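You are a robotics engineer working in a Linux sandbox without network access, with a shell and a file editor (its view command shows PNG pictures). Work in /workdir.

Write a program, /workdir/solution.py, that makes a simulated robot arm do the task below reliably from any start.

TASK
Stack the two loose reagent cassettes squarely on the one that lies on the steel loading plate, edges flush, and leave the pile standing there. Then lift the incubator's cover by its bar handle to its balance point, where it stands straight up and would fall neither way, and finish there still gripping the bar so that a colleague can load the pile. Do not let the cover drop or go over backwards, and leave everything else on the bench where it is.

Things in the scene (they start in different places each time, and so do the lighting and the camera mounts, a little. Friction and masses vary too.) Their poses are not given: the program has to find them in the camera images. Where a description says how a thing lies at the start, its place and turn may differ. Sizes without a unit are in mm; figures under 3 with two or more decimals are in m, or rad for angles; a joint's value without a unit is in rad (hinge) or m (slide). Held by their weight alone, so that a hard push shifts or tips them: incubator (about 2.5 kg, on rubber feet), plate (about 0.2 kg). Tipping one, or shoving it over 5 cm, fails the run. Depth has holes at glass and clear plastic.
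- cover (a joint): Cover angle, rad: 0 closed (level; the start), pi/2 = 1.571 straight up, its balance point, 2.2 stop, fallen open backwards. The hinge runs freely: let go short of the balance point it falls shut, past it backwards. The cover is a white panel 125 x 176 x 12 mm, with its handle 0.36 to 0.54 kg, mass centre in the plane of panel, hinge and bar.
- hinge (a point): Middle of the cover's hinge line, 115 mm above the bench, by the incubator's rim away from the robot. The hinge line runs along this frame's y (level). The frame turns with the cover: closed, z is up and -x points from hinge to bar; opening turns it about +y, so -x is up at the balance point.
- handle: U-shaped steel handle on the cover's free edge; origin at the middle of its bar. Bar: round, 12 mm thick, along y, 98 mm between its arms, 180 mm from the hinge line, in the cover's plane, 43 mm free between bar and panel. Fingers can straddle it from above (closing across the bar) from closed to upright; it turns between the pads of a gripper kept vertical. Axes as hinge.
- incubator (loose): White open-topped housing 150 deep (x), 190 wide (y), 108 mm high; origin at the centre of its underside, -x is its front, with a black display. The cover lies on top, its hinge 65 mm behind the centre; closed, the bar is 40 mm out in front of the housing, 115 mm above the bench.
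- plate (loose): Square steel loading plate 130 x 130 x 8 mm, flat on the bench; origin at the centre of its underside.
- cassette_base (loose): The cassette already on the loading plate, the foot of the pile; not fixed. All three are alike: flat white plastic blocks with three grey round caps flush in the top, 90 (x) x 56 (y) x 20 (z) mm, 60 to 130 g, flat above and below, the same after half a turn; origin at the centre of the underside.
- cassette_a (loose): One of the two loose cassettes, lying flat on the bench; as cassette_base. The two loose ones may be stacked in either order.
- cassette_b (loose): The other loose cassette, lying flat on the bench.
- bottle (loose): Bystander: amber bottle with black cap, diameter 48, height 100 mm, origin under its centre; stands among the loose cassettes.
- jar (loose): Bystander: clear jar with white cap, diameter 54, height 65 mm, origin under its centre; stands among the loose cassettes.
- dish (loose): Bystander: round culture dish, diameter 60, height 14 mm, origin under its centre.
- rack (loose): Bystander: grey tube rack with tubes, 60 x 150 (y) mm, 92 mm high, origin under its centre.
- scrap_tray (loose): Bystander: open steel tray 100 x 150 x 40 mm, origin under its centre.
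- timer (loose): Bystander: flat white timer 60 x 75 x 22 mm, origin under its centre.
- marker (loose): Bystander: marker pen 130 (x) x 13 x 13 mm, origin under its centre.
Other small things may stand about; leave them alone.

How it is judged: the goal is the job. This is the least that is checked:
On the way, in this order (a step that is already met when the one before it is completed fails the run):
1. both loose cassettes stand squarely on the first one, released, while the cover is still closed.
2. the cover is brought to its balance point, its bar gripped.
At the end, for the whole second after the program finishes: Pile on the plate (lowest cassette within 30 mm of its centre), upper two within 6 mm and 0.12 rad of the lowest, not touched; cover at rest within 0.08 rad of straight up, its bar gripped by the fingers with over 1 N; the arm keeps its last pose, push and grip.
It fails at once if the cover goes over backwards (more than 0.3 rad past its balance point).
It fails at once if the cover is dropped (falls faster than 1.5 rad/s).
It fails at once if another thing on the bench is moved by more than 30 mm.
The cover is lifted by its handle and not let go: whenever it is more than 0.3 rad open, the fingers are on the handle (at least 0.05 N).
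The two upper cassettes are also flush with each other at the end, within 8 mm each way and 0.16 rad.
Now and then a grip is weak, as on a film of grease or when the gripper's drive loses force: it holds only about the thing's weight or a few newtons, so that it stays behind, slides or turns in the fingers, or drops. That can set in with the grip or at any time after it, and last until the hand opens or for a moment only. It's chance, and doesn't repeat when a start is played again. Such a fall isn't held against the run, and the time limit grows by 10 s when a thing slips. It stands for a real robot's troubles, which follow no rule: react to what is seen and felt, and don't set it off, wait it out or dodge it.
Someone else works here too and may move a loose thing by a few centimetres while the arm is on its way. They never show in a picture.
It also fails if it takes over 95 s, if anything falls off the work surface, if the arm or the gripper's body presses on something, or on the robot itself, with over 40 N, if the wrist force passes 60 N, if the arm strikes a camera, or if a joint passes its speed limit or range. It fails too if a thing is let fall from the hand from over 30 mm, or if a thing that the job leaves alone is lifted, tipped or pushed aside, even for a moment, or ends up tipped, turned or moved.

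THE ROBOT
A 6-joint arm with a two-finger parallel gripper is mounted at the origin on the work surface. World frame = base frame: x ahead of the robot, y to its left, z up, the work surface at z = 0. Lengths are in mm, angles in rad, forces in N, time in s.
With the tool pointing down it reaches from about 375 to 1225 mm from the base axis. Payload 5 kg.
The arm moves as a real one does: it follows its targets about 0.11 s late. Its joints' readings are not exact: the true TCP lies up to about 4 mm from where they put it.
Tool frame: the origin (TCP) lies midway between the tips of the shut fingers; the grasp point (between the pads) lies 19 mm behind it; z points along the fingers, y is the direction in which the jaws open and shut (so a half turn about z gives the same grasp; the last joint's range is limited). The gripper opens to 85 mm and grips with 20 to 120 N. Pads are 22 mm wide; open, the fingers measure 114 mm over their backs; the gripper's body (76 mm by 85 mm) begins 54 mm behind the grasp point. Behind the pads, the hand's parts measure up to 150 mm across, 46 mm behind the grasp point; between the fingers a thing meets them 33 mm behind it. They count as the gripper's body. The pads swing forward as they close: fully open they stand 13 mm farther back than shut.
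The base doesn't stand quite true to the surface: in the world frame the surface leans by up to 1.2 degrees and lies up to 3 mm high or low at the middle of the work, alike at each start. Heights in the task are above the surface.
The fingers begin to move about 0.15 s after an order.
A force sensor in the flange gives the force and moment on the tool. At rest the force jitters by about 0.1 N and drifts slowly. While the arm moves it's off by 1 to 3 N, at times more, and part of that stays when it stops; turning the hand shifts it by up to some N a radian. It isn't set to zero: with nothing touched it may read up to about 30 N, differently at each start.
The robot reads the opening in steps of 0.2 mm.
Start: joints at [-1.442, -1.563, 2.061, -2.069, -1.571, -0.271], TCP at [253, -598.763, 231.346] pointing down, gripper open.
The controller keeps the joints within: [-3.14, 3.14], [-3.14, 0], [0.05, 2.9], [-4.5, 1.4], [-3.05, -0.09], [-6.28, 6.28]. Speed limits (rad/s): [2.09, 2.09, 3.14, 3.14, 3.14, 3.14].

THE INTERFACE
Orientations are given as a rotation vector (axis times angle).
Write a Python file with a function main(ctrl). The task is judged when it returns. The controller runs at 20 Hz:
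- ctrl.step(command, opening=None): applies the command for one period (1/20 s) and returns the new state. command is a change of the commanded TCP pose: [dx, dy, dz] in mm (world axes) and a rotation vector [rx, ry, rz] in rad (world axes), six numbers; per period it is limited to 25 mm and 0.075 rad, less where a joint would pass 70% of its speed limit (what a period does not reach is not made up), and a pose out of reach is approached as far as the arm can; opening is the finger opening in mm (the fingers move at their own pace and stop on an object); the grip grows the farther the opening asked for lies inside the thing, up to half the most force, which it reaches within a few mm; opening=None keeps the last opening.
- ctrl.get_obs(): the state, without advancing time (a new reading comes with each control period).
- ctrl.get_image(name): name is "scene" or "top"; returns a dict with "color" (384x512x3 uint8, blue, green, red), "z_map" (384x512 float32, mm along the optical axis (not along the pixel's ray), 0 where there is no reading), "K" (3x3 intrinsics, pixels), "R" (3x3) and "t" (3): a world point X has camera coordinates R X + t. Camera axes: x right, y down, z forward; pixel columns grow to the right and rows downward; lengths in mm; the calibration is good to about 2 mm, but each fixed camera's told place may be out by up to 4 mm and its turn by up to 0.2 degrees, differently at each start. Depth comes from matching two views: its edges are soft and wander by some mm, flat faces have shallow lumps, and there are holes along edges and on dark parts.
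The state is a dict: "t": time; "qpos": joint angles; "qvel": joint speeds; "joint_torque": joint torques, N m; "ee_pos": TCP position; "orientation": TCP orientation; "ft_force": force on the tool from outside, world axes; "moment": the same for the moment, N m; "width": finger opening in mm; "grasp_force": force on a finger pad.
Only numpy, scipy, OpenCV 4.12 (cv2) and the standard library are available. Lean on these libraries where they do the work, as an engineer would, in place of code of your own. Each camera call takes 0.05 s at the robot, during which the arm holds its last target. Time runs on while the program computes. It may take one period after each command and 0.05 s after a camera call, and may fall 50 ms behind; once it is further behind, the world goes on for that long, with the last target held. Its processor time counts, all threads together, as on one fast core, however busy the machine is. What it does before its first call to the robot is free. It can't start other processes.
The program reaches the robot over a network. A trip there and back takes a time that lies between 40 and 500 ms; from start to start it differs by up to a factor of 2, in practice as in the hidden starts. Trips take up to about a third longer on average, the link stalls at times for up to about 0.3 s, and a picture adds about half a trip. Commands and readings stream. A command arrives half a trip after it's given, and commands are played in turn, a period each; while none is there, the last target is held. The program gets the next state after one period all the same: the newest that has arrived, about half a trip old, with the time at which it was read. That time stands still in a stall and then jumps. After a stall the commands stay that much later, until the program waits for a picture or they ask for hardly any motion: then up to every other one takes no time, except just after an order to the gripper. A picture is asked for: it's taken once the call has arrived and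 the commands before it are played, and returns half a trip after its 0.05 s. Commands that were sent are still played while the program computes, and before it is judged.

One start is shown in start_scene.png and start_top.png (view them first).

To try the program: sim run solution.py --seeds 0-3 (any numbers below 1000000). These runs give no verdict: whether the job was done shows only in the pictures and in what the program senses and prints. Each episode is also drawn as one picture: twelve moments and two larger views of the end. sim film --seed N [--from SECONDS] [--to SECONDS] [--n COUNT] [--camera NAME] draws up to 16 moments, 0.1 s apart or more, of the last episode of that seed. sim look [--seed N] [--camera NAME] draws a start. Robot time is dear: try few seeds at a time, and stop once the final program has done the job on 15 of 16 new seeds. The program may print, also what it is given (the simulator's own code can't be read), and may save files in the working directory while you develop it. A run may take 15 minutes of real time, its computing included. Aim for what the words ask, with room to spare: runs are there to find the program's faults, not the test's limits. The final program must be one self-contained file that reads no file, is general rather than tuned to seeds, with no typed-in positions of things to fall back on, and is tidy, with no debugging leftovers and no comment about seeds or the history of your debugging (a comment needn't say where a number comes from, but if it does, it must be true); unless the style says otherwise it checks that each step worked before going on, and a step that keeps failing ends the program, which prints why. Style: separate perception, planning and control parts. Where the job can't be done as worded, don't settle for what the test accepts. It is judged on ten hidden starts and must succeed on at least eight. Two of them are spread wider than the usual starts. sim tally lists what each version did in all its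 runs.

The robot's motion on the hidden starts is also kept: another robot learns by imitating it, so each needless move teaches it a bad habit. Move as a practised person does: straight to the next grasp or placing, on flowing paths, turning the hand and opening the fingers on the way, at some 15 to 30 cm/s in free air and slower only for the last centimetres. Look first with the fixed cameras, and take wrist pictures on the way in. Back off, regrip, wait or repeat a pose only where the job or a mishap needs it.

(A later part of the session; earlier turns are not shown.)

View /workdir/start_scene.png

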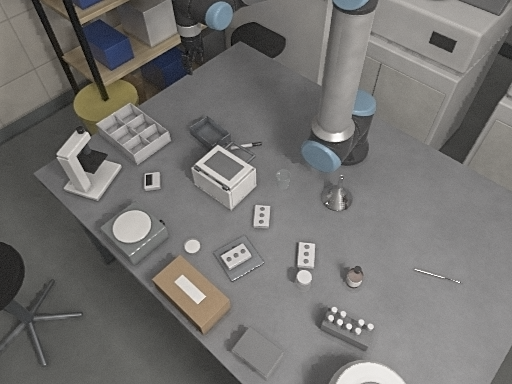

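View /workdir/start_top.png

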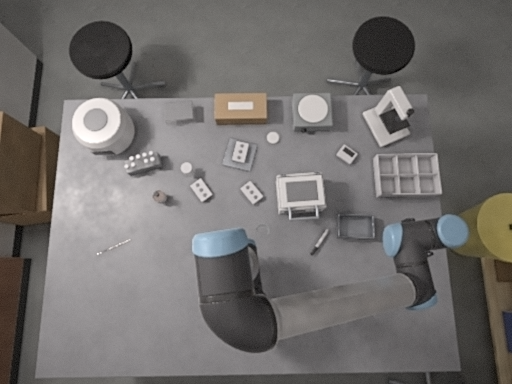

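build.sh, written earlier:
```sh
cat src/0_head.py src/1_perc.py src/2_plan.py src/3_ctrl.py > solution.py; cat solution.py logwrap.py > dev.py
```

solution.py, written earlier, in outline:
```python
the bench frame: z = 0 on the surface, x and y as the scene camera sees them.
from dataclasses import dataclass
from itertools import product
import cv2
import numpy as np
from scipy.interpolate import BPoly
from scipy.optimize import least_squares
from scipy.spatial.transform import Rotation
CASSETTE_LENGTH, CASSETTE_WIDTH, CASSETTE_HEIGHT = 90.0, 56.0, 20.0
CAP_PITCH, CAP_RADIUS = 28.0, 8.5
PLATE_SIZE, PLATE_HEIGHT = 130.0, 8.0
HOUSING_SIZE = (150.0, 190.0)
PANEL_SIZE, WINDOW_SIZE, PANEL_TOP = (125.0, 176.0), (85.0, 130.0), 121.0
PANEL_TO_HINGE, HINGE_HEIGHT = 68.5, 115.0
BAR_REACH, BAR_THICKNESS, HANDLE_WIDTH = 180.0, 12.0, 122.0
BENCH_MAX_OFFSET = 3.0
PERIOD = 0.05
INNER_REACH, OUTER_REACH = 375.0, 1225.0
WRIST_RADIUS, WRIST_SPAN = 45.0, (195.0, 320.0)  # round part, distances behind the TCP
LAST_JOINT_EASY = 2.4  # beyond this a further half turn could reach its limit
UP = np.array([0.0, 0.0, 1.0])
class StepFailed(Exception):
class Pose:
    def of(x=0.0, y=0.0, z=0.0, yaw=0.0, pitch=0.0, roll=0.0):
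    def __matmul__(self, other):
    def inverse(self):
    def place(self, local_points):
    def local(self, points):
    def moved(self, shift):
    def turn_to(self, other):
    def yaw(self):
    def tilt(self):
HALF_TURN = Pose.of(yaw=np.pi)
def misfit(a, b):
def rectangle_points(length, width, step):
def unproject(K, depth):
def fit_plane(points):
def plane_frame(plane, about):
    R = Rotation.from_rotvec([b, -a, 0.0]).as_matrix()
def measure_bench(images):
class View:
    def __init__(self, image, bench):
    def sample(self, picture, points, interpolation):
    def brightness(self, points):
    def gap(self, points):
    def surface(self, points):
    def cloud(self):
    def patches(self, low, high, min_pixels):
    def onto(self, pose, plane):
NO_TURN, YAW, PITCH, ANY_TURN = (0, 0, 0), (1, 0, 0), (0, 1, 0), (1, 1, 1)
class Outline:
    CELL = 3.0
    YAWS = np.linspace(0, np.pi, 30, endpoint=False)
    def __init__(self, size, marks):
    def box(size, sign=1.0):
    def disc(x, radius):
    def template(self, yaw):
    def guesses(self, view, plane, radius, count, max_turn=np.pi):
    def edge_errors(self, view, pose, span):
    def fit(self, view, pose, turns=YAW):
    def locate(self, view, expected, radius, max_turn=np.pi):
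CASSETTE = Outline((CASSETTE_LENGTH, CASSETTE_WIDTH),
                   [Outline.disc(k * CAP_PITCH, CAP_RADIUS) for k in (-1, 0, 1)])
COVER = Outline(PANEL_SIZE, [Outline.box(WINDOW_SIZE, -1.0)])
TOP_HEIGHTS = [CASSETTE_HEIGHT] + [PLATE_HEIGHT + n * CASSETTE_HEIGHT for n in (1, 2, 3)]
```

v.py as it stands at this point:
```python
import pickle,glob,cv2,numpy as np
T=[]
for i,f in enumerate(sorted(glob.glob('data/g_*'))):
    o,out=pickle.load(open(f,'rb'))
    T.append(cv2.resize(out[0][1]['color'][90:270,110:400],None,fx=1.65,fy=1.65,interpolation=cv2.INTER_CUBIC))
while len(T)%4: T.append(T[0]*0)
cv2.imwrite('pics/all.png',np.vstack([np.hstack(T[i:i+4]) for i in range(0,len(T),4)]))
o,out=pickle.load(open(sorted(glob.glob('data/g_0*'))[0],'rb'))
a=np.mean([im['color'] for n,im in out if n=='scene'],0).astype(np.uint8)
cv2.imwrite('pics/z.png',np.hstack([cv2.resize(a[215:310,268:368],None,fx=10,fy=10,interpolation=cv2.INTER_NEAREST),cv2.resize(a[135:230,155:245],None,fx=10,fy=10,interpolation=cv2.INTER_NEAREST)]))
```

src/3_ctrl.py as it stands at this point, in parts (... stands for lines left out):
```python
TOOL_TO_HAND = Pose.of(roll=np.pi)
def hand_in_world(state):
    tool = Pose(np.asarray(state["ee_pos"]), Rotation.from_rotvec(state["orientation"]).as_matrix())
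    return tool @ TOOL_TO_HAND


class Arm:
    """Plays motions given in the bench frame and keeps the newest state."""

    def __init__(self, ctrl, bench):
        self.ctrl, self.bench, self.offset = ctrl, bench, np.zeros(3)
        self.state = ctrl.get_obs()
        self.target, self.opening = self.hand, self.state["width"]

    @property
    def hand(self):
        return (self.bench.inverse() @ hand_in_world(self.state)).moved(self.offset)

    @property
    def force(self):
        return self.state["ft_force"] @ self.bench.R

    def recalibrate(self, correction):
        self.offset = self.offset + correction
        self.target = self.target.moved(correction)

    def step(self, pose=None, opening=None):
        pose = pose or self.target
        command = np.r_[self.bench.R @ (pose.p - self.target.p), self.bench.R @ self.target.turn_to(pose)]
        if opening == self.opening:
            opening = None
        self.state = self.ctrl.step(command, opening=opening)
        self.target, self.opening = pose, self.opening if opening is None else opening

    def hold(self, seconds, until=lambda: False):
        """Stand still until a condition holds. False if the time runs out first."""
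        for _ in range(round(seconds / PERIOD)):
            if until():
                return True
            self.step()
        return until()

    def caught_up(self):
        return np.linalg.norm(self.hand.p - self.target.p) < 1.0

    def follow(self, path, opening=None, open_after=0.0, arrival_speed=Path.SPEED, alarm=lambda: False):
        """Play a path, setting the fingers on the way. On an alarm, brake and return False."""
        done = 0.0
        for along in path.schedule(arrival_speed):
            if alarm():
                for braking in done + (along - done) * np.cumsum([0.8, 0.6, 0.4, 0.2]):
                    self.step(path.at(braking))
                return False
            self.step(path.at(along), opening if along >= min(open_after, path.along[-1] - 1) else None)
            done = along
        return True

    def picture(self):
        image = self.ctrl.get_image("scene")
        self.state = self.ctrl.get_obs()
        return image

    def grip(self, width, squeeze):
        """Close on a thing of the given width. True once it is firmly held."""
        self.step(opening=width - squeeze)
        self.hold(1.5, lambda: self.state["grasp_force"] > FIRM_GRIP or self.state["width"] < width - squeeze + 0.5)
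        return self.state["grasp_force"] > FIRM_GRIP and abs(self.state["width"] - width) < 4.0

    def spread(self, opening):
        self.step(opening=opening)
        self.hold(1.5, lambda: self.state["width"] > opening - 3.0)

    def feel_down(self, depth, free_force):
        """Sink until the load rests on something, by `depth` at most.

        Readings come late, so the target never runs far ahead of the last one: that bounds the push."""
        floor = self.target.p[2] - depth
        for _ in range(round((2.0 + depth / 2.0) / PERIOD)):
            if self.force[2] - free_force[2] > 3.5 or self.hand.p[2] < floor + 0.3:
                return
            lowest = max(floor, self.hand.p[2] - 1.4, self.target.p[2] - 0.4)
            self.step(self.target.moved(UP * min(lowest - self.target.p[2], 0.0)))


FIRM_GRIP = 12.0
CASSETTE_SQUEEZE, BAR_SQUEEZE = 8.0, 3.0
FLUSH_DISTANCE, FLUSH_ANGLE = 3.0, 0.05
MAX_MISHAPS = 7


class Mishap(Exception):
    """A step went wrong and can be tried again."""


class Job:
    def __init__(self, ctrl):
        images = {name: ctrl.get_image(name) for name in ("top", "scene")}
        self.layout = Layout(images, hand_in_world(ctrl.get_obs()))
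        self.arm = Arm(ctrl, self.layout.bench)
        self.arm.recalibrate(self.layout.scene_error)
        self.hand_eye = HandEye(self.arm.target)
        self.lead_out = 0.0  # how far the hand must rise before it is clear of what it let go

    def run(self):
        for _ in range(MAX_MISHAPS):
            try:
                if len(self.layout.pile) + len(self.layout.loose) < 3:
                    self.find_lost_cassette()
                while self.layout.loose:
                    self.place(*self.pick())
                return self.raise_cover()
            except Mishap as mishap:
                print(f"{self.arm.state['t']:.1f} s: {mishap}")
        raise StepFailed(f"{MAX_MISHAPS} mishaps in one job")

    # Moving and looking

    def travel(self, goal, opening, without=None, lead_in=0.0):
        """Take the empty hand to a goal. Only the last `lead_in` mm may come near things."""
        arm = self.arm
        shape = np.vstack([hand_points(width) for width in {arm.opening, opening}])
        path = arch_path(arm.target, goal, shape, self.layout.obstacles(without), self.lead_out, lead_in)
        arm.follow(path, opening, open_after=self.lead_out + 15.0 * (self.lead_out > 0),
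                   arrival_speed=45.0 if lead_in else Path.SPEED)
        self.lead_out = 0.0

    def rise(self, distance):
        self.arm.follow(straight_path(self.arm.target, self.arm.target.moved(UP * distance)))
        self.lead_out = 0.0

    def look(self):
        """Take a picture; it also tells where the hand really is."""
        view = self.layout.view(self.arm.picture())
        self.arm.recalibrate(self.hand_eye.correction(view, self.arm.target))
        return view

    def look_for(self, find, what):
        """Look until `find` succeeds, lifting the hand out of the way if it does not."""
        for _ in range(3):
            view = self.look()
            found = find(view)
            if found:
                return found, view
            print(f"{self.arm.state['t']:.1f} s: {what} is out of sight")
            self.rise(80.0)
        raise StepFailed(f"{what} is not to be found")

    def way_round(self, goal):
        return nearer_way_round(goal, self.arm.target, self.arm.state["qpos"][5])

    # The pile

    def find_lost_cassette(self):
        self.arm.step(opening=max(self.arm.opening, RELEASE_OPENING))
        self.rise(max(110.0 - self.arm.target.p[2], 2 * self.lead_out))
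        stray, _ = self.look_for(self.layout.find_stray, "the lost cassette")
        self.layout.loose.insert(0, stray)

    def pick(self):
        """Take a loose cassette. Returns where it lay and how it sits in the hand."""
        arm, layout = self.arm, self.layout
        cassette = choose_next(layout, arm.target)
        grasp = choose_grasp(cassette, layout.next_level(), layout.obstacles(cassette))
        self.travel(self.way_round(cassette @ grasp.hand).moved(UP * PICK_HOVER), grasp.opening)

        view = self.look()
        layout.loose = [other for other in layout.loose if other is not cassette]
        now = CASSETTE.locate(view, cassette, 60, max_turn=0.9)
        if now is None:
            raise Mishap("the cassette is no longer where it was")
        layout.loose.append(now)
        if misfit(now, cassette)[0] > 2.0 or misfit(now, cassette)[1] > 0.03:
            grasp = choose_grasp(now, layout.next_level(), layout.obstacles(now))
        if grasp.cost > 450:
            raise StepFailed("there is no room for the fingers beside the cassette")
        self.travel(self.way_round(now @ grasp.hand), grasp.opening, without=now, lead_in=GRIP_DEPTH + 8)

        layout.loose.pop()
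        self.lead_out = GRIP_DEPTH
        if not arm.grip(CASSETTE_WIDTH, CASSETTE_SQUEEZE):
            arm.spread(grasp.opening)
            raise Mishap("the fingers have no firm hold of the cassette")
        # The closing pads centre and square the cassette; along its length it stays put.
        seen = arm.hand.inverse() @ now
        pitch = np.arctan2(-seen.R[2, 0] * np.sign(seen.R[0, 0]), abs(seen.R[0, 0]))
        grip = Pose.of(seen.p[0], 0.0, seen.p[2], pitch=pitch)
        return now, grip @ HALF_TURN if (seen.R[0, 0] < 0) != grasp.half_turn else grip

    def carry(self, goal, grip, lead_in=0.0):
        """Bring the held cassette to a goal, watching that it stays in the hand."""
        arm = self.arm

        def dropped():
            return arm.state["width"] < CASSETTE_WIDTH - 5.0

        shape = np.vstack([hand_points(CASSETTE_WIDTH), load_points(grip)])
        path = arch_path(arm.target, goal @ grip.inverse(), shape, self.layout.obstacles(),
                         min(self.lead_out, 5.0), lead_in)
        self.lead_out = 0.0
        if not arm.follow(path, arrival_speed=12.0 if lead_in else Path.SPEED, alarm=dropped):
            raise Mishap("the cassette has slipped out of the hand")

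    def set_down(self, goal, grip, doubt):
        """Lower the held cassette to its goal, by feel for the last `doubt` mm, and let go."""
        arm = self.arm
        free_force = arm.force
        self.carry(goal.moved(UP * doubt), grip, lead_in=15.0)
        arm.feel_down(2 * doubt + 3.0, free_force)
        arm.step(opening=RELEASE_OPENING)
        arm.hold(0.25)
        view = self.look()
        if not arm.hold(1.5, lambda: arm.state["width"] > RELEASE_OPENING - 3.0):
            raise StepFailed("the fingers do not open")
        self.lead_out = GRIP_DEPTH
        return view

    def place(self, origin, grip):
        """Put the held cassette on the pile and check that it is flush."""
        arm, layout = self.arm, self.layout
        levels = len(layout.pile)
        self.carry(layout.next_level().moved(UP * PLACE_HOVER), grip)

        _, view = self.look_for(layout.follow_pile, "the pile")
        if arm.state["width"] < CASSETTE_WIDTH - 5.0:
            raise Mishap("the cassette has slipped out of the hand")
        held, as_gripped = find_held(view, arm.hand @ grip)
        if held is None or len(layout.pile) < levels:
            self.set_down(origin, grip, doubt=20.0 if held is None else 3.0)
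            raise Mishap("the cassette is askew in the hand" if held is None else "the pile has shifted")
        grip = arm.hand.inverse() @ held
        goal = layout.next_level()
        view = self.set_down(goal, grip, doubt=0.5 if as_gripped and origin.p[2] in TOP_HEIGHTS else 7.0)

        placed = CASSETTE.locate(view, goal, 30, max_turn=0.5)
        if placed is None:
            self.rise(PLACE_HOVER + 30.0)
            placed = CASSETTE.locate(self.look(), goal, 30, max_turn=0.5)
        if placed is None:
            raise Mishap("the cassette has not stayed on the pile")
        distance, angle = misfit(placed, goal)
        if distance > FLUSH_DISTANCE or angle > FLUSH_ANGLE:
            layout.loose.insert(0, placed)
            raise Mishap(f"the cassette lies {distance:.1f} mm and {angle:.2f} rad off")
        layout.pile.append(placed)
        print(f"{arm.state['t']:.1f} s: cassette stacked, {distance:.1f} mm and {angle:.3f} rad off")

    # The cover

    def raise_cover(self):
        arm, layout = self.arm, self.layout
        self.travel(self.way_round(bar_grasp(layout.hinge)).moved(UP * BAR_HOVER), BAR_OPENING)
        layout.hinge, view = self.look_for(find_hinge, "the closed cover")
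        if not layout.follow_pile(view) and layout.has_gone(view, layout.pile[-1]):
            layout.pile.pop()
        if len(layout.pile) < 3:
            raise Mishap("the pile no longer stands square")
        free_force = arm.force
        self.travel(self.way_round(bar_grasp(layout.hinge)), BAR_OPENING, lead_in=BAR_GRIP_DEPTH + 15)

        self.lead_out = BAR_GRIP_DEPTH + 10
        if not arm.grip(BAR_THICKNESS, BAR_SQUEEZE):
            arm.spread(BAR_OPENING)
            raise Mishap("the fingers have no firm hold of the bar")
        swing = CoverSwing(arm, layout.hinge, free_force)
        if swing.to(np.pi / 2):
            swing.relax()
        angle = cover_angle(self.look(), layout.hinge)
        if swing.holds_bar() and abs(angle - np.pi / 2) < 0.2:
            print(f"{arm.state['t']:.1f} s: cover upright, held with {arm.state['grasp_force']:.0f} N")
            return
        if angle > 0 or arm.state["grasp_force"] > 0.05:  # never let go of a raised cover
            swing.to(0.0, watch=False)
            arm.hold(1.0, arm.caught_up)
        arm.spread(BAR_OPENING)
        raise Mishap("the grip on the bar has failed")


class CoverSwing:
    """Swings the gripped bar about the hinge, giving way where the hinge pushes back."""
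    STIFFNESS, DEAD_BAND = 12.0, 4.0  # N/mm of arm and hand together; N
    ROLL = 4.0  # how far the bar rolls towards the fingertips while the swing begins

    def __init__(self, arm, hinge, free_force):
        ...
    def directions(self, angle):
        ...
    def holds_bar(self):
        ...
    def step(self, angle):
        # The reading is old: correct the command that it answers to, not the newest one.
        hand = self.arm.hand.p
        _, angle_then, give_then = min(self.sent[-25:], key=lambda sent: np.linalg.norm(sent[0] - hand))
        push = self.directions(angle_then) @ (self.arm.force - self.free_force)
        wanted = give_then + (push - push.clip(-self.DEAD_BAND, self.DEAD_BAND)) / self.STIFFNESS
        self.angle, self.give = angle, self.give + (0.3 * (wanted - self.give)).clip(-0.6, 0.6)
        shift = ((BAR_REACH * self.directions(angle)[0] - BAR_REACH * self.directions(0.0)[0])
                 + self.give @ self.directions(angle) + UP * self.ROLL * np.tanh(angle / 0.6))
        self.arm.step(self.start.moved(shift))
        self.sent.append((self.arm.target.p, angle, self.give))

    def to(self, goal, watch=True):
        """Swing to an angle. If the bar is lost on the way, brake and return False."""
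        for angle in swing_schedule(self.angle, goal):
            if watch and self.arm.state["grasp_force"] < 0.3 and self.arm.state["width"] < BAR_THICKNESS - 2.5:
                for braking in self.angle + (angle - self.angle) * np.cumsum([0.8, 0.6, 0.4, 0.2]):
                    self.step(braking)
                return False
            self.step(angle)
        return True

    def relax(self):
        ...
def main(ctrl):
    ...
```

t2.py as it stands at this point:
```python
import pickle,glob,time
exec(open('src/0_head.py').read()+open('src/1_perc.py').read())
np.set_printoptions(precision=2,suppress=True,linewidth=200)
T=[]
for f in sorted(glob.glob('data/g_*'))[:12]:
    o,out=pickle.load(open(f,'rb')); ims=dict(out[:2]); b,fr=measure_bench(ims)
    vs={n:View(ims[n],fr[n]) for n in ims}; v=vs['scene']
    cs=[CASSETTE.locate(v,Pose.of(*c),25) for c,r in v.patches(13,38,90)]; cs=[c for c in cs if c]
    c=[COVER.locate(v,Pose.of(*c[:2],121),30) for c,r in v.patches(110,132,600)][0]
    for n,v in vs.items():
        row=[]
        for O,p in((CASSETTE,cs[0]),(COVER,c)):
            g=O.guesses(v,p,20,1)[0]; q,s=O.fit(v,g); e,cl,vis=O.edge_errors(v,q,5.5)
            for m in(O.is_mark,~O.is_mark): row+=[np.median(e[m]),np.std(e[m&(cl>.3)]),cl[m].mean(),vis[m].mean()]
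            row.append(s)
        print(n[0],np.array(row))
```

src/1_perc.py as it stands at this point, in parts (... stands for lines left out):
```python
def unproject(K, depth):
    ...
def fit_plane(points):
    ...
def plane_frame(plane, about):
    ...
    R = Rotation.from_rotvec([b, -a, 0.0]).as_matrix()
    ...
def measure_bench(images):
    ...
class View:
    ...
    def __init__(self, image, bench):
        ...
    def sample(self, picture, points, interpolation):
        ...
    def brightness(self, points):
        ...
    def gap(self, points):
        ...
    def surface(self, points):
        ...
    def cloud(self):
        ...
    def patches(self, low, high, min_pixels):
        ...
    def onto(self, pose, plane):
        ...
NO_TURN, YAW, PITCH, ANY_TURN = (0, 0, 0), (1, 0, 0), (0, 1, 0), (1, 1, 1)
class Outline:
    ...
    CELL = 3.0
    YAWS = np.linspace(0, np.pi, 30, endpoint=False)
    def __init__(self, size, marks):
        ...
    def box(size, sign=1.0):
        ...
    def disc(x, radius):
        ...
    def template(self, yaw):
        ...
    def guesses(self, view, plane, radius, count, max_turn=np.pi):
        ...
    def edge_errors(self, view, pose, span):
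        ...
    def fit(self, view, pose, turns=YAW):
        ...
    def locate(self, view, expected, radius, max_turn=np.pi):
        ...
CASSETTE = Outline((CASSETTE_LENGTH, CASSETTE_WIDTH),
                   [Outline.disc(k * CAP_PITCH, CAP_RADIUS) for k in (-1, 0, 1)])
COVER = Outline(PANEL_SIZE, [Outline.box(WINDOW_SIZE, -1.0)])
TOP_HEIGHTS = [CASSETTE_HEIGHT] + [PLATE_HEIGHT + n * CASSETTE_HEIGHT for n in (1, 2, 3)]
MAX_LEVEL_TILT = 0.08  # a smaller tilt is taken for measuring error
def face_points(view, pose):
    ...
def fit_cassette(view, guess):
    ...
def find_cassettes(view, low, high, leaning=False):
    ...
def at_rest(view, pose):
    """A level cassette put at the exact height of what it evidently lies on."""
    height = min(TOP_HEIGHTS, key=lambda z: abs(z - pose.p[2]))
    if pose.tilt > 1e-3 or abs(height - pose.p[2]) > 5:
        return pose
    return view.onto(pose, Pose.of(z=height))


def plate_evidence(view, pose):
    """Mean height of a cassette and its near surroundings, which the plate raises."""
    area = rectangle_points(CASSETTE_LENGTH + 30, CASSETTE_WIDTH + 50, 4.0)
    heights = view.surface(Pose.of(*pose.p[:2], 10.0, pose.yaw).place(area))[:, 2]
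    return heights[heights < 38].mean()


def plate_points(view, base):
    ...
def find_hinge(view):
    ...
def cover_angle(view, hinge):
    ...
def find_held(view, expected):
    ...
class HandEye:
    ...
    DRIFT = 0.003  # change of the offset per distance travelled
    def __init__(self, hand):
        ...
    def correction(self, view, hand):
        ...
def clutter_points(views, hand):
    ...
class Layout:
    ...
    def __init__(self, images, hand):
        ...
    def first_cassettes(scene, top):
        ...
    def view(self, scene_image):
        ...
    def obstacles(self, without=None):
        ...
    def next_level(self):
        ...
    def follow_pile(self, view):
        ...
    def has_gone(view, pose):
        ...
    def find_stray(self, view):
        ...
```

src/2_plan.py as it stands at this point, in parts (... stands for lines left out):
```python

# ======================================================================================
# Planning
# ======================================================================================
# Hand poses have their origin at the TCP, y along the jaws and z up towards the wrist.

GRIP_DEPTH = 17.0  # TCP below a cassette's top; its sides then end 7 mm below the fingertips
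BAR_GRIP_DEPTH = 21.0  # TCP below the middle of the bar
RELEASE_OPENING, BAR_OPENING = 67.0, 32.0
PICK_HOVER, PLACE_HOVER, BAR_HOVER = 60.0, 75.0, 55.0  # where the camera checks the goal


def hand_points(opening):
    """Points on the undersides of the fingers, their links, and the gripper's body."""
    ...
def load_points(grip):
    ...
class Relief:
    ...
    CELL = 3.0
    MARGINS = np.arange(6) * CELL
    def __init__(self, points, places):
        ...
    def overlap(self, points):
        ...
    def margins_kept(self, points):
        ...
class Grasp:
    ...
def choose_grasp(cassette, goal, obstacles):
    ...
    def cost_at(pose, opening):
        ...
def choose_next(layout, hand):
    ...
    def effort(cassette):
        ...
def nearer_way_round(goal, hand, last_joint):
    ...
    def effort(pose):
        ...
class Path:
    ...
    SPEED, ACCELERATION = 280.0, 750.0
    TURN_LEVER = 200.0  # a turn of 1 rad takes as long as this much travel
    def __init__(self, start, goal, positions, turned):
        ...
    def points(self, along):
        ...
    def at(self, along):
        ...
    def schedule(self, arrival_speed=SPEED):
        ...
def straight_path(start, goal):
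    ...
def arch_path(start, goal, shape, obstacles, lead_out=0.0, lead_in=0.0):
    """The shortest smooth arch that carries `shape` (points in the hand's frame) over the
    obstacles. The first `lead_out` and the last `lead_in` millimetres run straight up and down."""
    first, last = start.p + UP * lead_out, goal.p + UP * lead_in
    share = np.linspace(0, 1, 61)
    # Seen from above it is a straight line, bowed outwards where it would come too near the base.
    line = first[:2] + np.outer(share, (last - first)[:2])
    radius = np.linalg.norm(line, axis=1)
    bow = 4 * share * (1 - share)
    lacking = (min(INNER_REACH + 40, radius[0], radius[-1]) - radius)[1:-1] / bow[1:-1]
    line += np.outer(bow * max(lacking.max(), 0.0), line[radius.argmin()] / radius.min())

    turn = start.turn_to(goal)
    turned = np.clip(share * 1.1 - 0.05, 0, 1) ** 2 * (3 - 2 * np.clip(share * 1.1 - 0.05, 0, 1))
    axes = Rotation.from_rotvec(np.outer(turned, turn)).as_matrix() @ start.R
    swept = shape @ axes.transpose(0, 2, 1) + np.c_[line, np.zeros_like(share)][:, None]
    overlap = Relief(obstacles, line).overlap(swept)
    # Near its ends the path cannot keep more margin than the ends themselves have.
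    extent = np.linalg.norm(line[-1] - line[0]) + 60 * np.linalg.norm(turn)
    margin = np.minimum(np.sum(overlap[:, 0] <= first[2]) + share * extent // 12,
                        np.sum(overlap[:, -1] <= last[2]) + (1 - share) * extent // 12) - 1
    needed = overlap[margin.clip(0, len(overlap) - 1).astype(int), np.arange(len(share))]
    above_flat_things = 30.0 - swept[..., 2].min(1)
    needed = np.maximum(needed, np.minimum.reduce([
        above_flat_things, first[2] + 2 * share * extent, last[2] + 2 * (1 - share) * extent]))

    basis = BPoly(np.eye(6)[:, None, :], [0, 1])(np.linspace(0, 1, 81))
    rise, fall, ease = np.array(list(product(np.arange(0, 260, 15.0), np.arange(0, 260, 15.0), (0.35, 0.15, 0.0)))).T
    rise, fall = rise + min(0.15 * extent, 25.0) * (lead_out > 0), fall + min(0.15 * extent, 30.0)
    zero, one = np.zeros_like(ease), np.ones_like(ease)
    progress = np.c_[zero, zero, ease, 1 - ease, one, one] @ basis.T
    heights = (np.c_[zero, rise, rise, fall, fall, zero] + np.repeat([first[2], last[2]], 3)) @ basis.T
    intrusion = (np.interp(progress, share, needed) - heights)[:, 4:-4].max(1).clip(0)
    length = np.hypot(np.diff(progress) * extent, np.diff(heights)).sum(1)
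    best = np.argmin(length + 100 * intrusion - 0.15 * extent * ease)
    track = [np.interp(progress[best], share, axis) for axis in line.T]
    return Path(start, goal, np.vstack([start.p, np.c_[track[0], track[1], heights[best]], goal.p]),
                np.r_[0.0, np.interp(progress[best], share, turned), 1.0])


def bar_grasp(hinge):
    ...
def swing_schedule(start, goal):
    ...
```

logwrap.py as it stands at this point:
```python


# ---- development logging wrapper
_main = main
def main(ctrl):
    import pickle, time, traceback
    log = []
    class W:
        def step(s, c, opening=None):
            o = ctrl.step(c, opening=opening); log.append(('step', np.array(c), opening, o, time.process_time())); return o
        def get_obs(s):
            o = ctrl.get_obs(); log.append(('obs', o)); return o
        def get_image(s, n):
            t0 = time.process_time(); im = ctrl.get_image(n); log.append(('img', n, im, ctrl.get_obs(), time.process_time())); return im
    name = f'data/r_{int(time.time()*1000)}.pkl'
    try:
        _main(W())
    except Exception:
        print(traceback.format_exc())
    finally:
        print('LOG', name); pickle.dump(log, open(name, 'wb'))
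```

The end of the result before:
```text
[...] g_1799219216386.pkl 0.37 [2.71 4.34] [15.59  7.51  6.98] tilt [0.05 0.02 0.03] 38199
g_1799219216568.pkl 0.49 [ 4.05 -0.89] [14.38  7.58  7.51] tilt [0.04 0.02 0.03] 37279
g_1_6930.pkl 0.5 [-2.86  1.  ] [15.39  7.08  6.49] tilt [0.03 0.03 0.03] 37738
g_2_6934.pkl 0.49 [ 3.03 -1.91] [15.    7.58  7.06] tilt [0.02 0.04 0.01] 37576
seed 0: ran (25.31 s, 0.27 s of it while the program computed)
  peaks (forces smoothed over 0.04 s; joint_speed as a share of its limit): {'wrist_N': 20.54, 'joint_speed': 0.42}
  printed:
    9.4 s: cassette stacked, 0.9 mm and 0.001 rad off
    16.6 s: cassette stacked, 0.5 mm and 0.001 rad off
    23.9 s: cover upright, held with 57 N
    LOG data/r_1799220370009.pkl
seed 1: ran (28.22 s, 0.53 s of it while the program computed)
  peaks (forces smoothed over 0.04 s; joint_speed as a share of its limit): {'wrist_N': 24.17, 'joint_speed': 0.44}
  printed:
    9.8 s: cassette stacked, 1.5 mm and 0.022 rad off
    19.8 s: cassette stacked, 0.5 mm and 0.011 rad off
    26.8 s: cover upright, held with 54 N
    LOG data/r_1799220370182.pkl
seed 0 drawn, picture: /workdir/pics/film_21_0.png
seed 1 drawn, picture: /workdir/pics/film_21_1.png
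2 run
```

```bash
cd /workdir; cat > plot.py <<'E'
import pickle,glob,sys,cv2,numpy as np
from solution import *
def plot(f):
    L=pickle.load(open(f,'rb')); S=[e for e in L if e[0]=='step']; O=[e[3] for e in S]
    t=np.array([o['t'] for o in O]); F=np.array([o['ft_force'] for o in O]); F-=F[0]; P=np.array([o['ee_pos'] for o in O])
    W=1900; im=np.full((420,W,3),255,np.uint8); X=(t/max(t[-1],28)*(W-10)).astype(int)
    def line(y,c,y0,k): cv2.polylines(im,[np.c_[X,y0-y*k].astype(np.int32)],False,c,1,cv2.LINE_AA)
    for y in(-20,-10,0,10,20): im[330-y*4]=200
    for y in(0,100,200,300): im[220-int(y*.7)]=220
    for s in range(int(t[-1])+1): x=int(s/max(t[-1],28)*(W-10)); im[:,x]=230; cv2.putText(im,str(s),(x,415),0,.4,(0,0,0))
    for e in L:
        if e[0]=='img': im[:,min(int(e[3]['t']/max(t[-1],28)*(W-10)),W-1)]=(200,150,255)
    line(P[:,2],(0,0,0),220,.7); line(np.array([np.linalg.norm(e[1][:3])*20 for e in S]),(0,140,255),220,.7); line(np.array([o['width'] for o in O]),(255,0,255),220,.7); line(np.array([o['grasp_force'] for o in O]),(160,160,0),220,.7)
    for i,c in enumerate([(0,0,255),(0,160,0),(255,0,0)]): line(F[:,i],c,330,4)
    cv2.putText(im,f[-10:],(5,15),0,.5,(0,0,0)); return im
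fs=[glob.glob(f'data/r_*{a}.pkl')[0] for a in sys.argv[1:]]
cv2.imwrite('pics/z.png',np.vstack([plot(f) for f in fs]))
E
python3 plot.py 370009 370182
```

View /workdir/pics/z.png

View /workdir/pics/film_21_1.png

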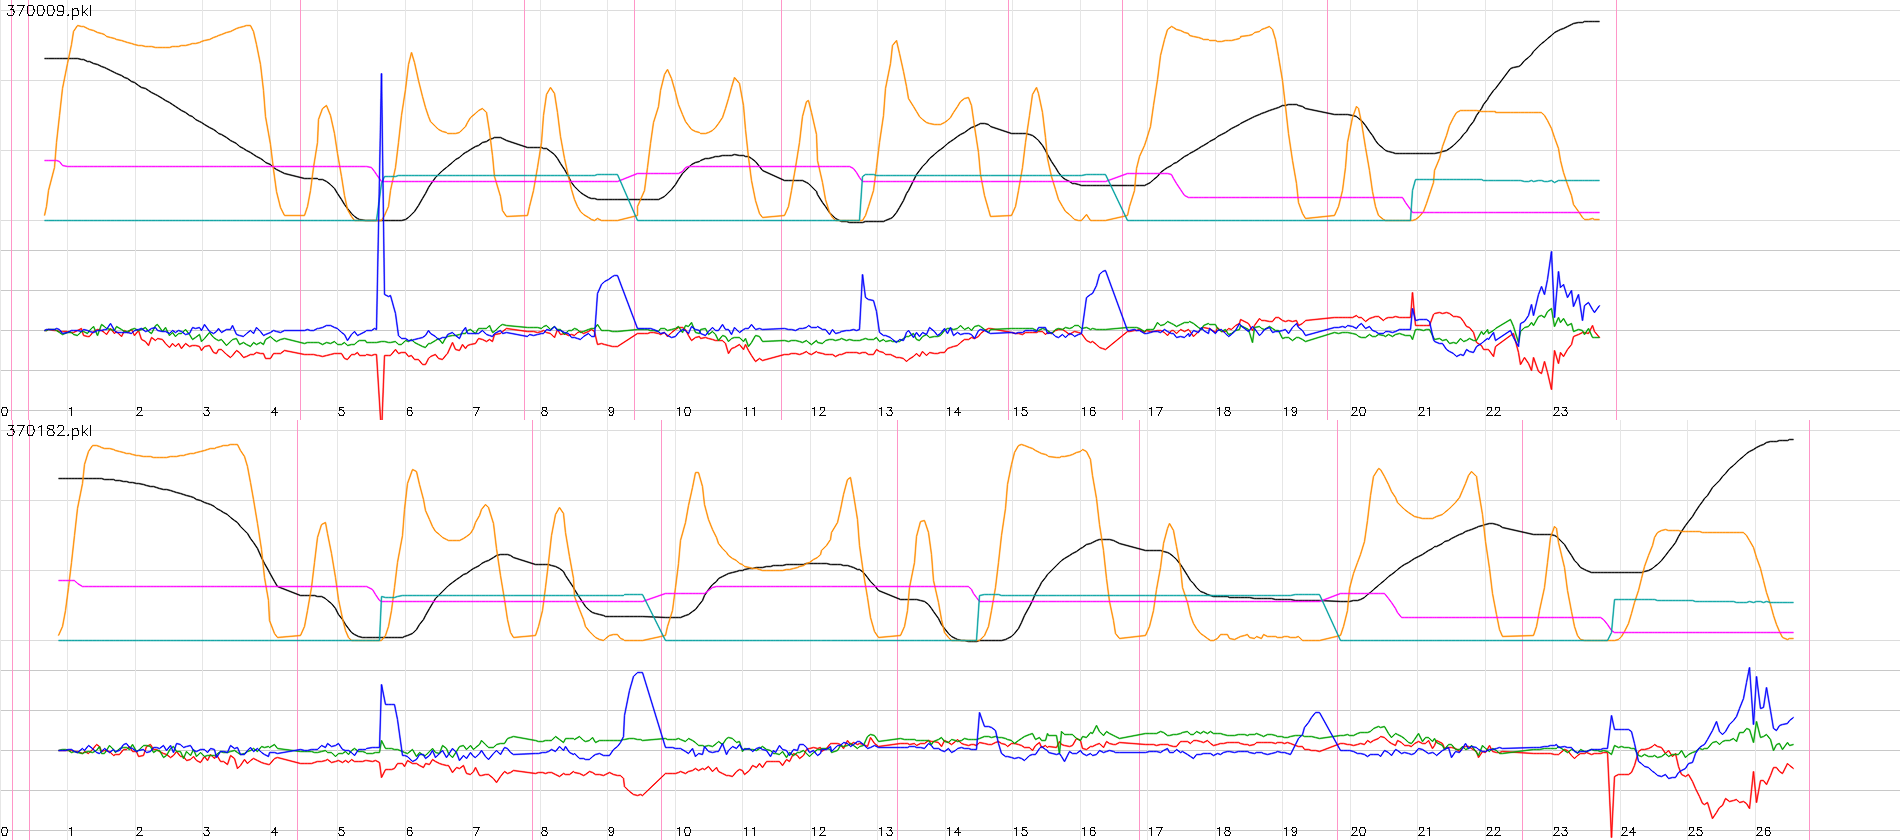

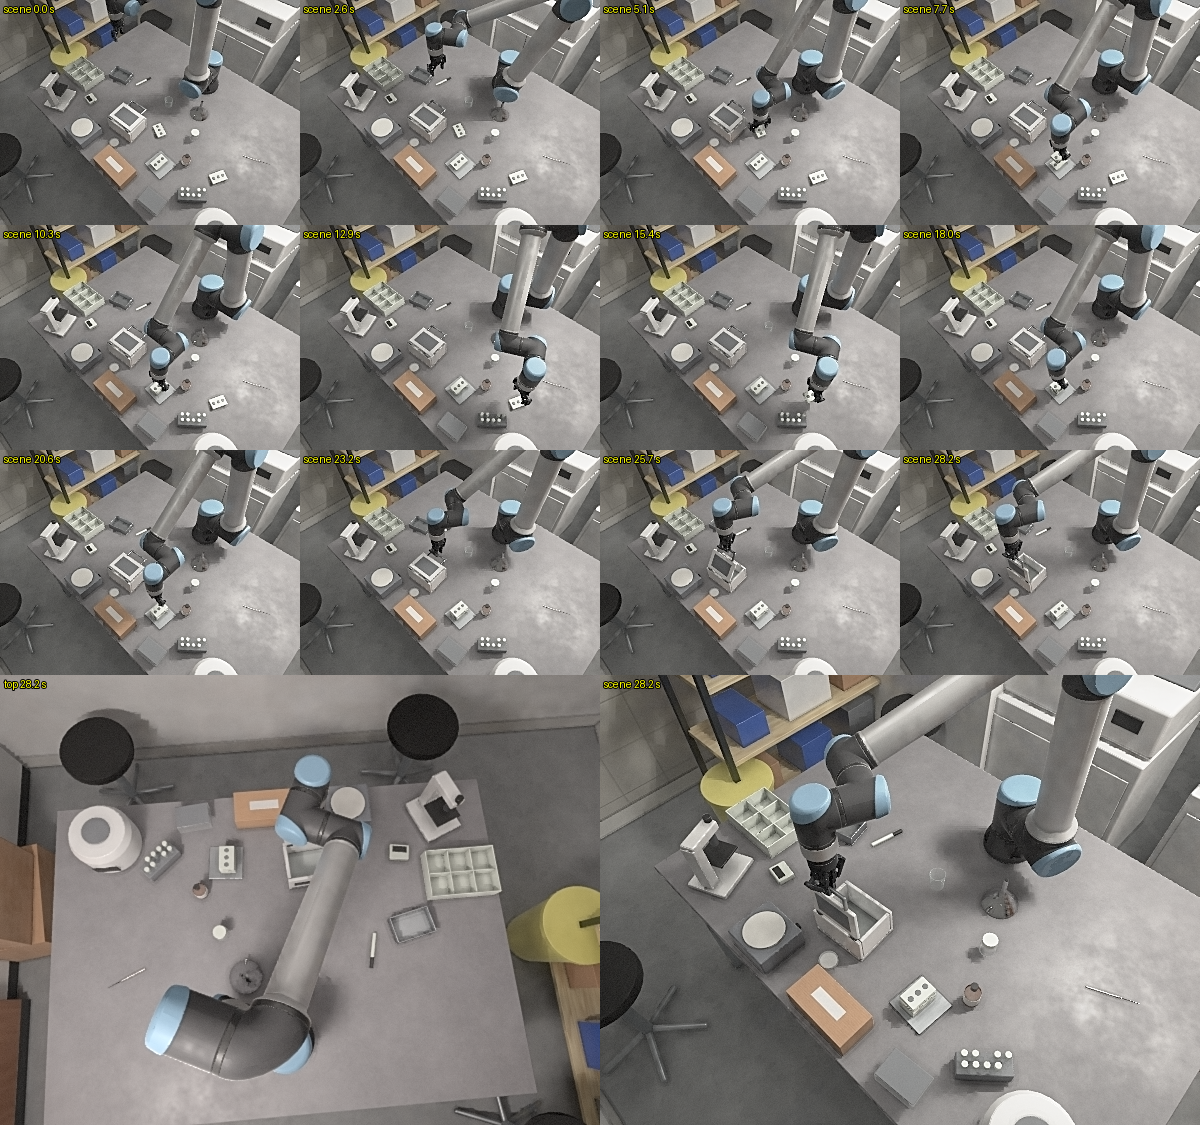

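```bash
cd /workdir; python3 - <<'E'
s=open('src/3_ctrl.py').read()
s=s.replace('''        self.step(opening=width - squeeze)
        self.hold(1.5, lambda: self.state["grasp_force"] > FIRM_GRIP or self.state["width"] < width - squeeze + 0.5)
        return self.state["grasp_force"] > FIRM_GRIP and abs(self.state["width"] - width) < 4.0
''','''        while self.opening > width - squeeze:
            pace = np.clip(0.45 * (self.opening - width), 2.0, 6.0)  # slower near the thing
            self.step(opening=max(self.opening - pace, width - squeeze))
        firm = self.hold(1.2, lambda: self.state["grasp_force"] > FIRM_GRIP)
        return firm and abs(self.state["width"] - width) < 4.0
''')
s=s.replace("FIRM_GRIP = 12.0","FIRM_GRIP = 10.0").replace("8.0, 3.0\n","8.0, 1.5\n")
s=s.replace("self.hand.p[2] - 1.4","self.hand.p[2] - 1.1")
s=s.replace("doubt=0.5 if as_gripped and origin.p[2] in TOP_HEIGHTS else 7.0)","doubt=0.3 if as_gripped and lies_at_rest(origin) else 7.0)")
s=s.replace("    ROLL = 4.0  # how far the bar rolls towards the fingertips while the swing begins\n","    ROLL = 5.5  # mm/rad by which the turning bar rolls towards the fingertips\n")
s=s.replace("UP * self.ROLL * np.tanh(angle / 0.6)","UP * self.ROLL * angle")
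s=s.replace(''' and self.arm.state["width"] < BAR_THICKNESS - 2.5:''',''':''')
open('src/3_ctrl.py','w').write(s)
s=open('src/1_perc.py').read()
s=s.replace('''def plate_evidence''','''def lies_at_rest(pose):
    """Whether a cassette's height is known exactly, from what it lies on."""
    return pose.tilt < 1e-3 and np.isclose(pose.p[2], TOP_HEIGHTS).any()


def plate_evidence''')
open('src/1_perc.py','w').write(s)
s=open('src/2_plan.py').read()
s=s.replace("    turned = np.clip(share * 1.1 - 0.05, 0, 1) ** 2 * (3 - 2 * np.clip(share * 1.1 - 0.05, 0, 1))\n","")
s=s.replace("np.outer(turned, turn)","np.outer(share, turn)").replace("np.interp(progress[best], share, turned)","progress[best]")
s=s.replace("BAR_GRIP_DEPTH = 21.0","BAR_GRIP_DEPTH = 23.0")
open('src/2_plan.py','w').write(s)
s=open('logwrap.py').read()
s=s.replace("    name = f'data","""    np.set_printoptions(precision=2, suppress=True, linewidth=200)
    G = globals(); J = {}
    def T(): return f"  [{J['job'].arm.state['t']:.1f}]"
    def wrap(owner, nm, after):
        f = owner[nm] if isinstance(owner, dict) else getattr(owner, nm)
        def g(*a, **k):
            r = f(*a, **k); after(r, *a, **k); return r
        owner.__setitem__(nm, g) if isinstance(owner, dict) else setattr(owner, nm, g)
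    wrap(Job, '__init__', lambda r, s, c: J.update(job=s))
    def held(r, view, ex):
        if r[0] is None: return print(T(), 'held none')
        tu = CASSETTE.fit(view, r[0], PITCH)
        print(T(), 'held', ex.local(r[0].p), r[1], 'pitch', round(np.linalg.norm(ex.turn_to(tu[0])), 3), 'score', round(tu[1], 2), 'dz', round(np.median(face_points(view, r[0])[:, 2]), 1), 'off', J['job'].arm.offset[:2])
    wrap(G, 'find_held', held)
    def loc(r, s, view, ex, radius, max_turn=9):
        if 'job' in J and radius == 60:
            m = r and misfit(r, ex)
            if r is None or m[0] > 1.2 or m[1] > .02: print(T(), 'locate z', round(ex.p[2]), r and (np.array(m), round(s.fit(view, r)[1], 2)))
    wrap(Outline, 'locate', loc)
    def fd(s, d, f, _f=Arm.feel_down):
        z = s.target.p[2]; _f(s, d, f); print(T(), 'touch', round(s.hand.p[2] - z, 1), 'of', d, 'F', round(s.force[2] - f[2], 1))
    Arm.feel_down = fd
    def gr(r, s, w, q):
        print(T(), 'grip', r, round(s.state['width'], 1), round(s.state['grasp_force']), 'defl', s.hand.p - s.target.p) if not r or w < 20 else 0
    wrap(Arm, 'grip', gr)
    sw = []
    wrap(CoverSwing, 'step', lambda r, s, a: sw.append([a, *s.give, *((s.arm.force - s.free_force) @ s.axes)]))
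    def ca(r, view, h):
        a = np.array(sw); print(T(), 'angle', round(r, 3), 'give', a[-1, 1:3], 'Fmin', a[:, 3:].min(0), 'Fmax', a[:, 3:].max(0), 'Fend', a[-1, 3:]); sw.clear()
    wrap(G, 'cover_angle', ca)
    def fh(r, view):
        if 'job' in J and r and misfit(r, J['job'].layout.hinge)[0] > 1.5: print(T(), 'hinge moved', np.array(misfit(r, J['job'].layout.hinge)))
    wrap(G, 'find_hinge', fh)
    name = f'data""")
open('logwrap.py','w').write(s)
E
sh build.sh; sim run dev.py --seeds 2-5 | tee out.txt; python3 plot.py $(grep -o '[0-9]\{6\}.pkl' out.txt | cut -c1-6)
```

View /workdir/pics/z.png

```text
seed 2: ran (24.67 s, 0.44 s of it while the program computed)
  peaks (forces smoothed over 0.04 s; joint_speed as a share of its limit): {'wrist_N': 17.16, 'joint_speed': 0.4}; upsets: ['cassette_a was moved 19 mm at 6.9 s']
  printed:
      [7.1] held [0.38 1.96 0.  ] True pitch 0.028 score 0.31 dz 0.1 off [-6.7   2.57]
      [8.3] touch 0.3 of 3.6 F 9.0
    8.8 s: cassette stacked, 0.6 mm and 0.002 rad off
      [10.9] locate z 20 (array([18.89,  0.01]), np.float64(0.68))
      [14.4] held [-1.57  1.92 -0.  ] True pitch 0.007 score 0.38 dz 0.4 off [-7.    2.82]
      [15.5] touch 0.6 of 3.6 F 11.1
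    16.1 s: cassette stacked, 0.4 mm and 0.023 rad off
      [20.4] grip True 11.1 26 defl [-0.17  0.1  -0.07]
      [23.3] angle 1.526 give [ 1.09 -0.  ] Fmin [-13.59  -4.14  -4.82] Fmax [1.88 0.06 5.48] Fend [-1.5  -3.74  1.65]
    23.3 s: cover upright, held with 23 N
    LOG data/r_1799220472597.pkl
seed 3: ran (37.93 s, 0.68 s of it while the program computed)
  peaks (forces smoothed over 0.04 s; joint_speed as a share of its limit): {'wrist_N': 16.61, 'joint_speed': 0.38}; upsets: ['cassette_a was moved 25 mm at 17.2 s']
  printed:
      [4.5] locate z 20 (array([2.72, 0.09]), np.float64(0.38))
      [8.2] held [1.63 2.12 0.15] False pitch 0.115 score 0.5 dz -0.0 off [0.29 2.82]
      [9.9] touch -1.9 of 17.0 F 3.6
    10.5 s: the cassette lies 2.1 mm and 0.06 rad off
      [14.0] held [ 1.26 -0.34  0.  ] True pitch 0.068 score 0.44 dz -3.2 off [-0.83  3.48]
      [15.5] touch -0.1 of 3.6 F 7.9
    16.1 s: cassette stacked, 0.9 mm and 0.005 rad off
      [18.8] locate z 20 (array([24.88,  0.02]), np.float64(0.48))
    20.9 s: the cassette has slipped out of the hand
      [27.1] locate z 48 (array([0.64, 0.02]), np.float64(0.23))
      [27.1] held [0.68 1.48 0.  ] True pitch 0.048 score 0.52 dz 0.0 off [0.2  2.86]
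      [28.5] touch -0.7 of 3.6 F 3.6
    29.1 s: cassette stacked, 0.8 mm and 0.009 rad off
      [33.6] grip True 11.1 25 defl [ 0.13 -0.08  0.07]
      [36.5] angle 1.607 give [ 0.47 -0.  ] Fmin [-11.91  -4.19  -5.75] Fmax [4.5  0.42 4.67] Fend [-2.16 -3.96  1.44]
    36.5 s: cover upright, held with 23 N
    LOG data/r_1799220472500.pkl
seed 4: ran (40.83 s, 0.42 s of it while the program computed)
  peaks (forces smoothed over 0.04 s; joint_speed as a share of its limit): {'wrist_N': 18.1, 'joint_speed': 0.39}
  printed:
      [9.6] held [ 2.68  1.22 -0.  ] True pitch 0.03 score 0.47 dz -4.2 off [-7.18  0.58]
      [10.8] touch 0.5 of 3.6 F 10.3
    11.3 s: cassette stacked, 0.7 mm and 0.016 rad off
      [16.8] held [1.53 0.89 0.  ] True pitch 0.049 score 0.47 dz -3.5 off [-7.08  1.22]
      [18.0] touch 0.5 of 3.6 F 10.6
    18.5 s: cassette stacked, 0.5 mm and 0.043 rad off
      [21.4] locate z 68 (array([0.75, 0.04]), np.float64(0.8))
    21.4 s: the pile no longer stands square
      [26.8] held [-1.25  1.95 -6.5 ] False pitch 0.033 score 0.42 dz -0.0 off [-7.21  0.37]
      [31.3] touch -11.5 of 17.0 F 4.3
    31.9 s: cassette stacked, 1.9 mm and 0.022 rad off
      [36.3] grip True 11.1 26 defl [ 0.08 -0.04  0.04]
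      [39.5] angle 1.637 give [ 0.97 -0.  ] Fmin [-13.67  -4.13  -5.73] Fmax [ 2.68  3.02 10.83] Fend [-2.46 -0.47  2.73]
    39.5 s: cover upright, held with 24 N
    LOG data/r_1799220472498.pkl
seed 5: ran (27.29 s, 0.37 s of it while the program computed)
  peaks (forces smoothed over 0.04 s; joint_speed as a share of its limit): {'wrist_N': 18.96, 'joint_speed': 0.35}
  printed:
      [9.0] held [-1.43  1.85  0.  ] True pitch 0.022 score 0.49 dz -2.4 off [0.15 0.35]
      [10.2] touch 0.5 of 3.6 F 10.5
    10.7 s: cassette stacked, 0.4 mm and 0.002 rad off
      [17.6] held [-0.78  1.5   0.  ] True pitch 0.024 score 0.47 dz 0.9 off [0.3  0.33]
      [18.9] touch -0.4 of 3.6 F 8.1
    19.4 s: cassette stacked, 0.5 mm and 0.004 rad off
      [23.1] grip True 11.1 24 defl [-0.45  0.11 -0.21]
      [25.9] angle 1.639 give [ 1.2  -0.28] Fmin [-12.33  -6.66  -5.87] Fmax [ 1.57  0.   10.14] Fend [-1.21 -5.67 -0.55]
    25.9 s: cover upright, held with 23 N
    LOG data/r_1799220472565.pkl
seed 2 drawn, picture: /workdir/pics/film_25_2.png
seed 3 drawn, picture: /workdir/pics/film_25_3.png
seed 4 drawn, picture: /workdir/pics/film_25_4.png
seed 5 drawn, picture: /workdir/pics/film_25_5.png
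4 run
```

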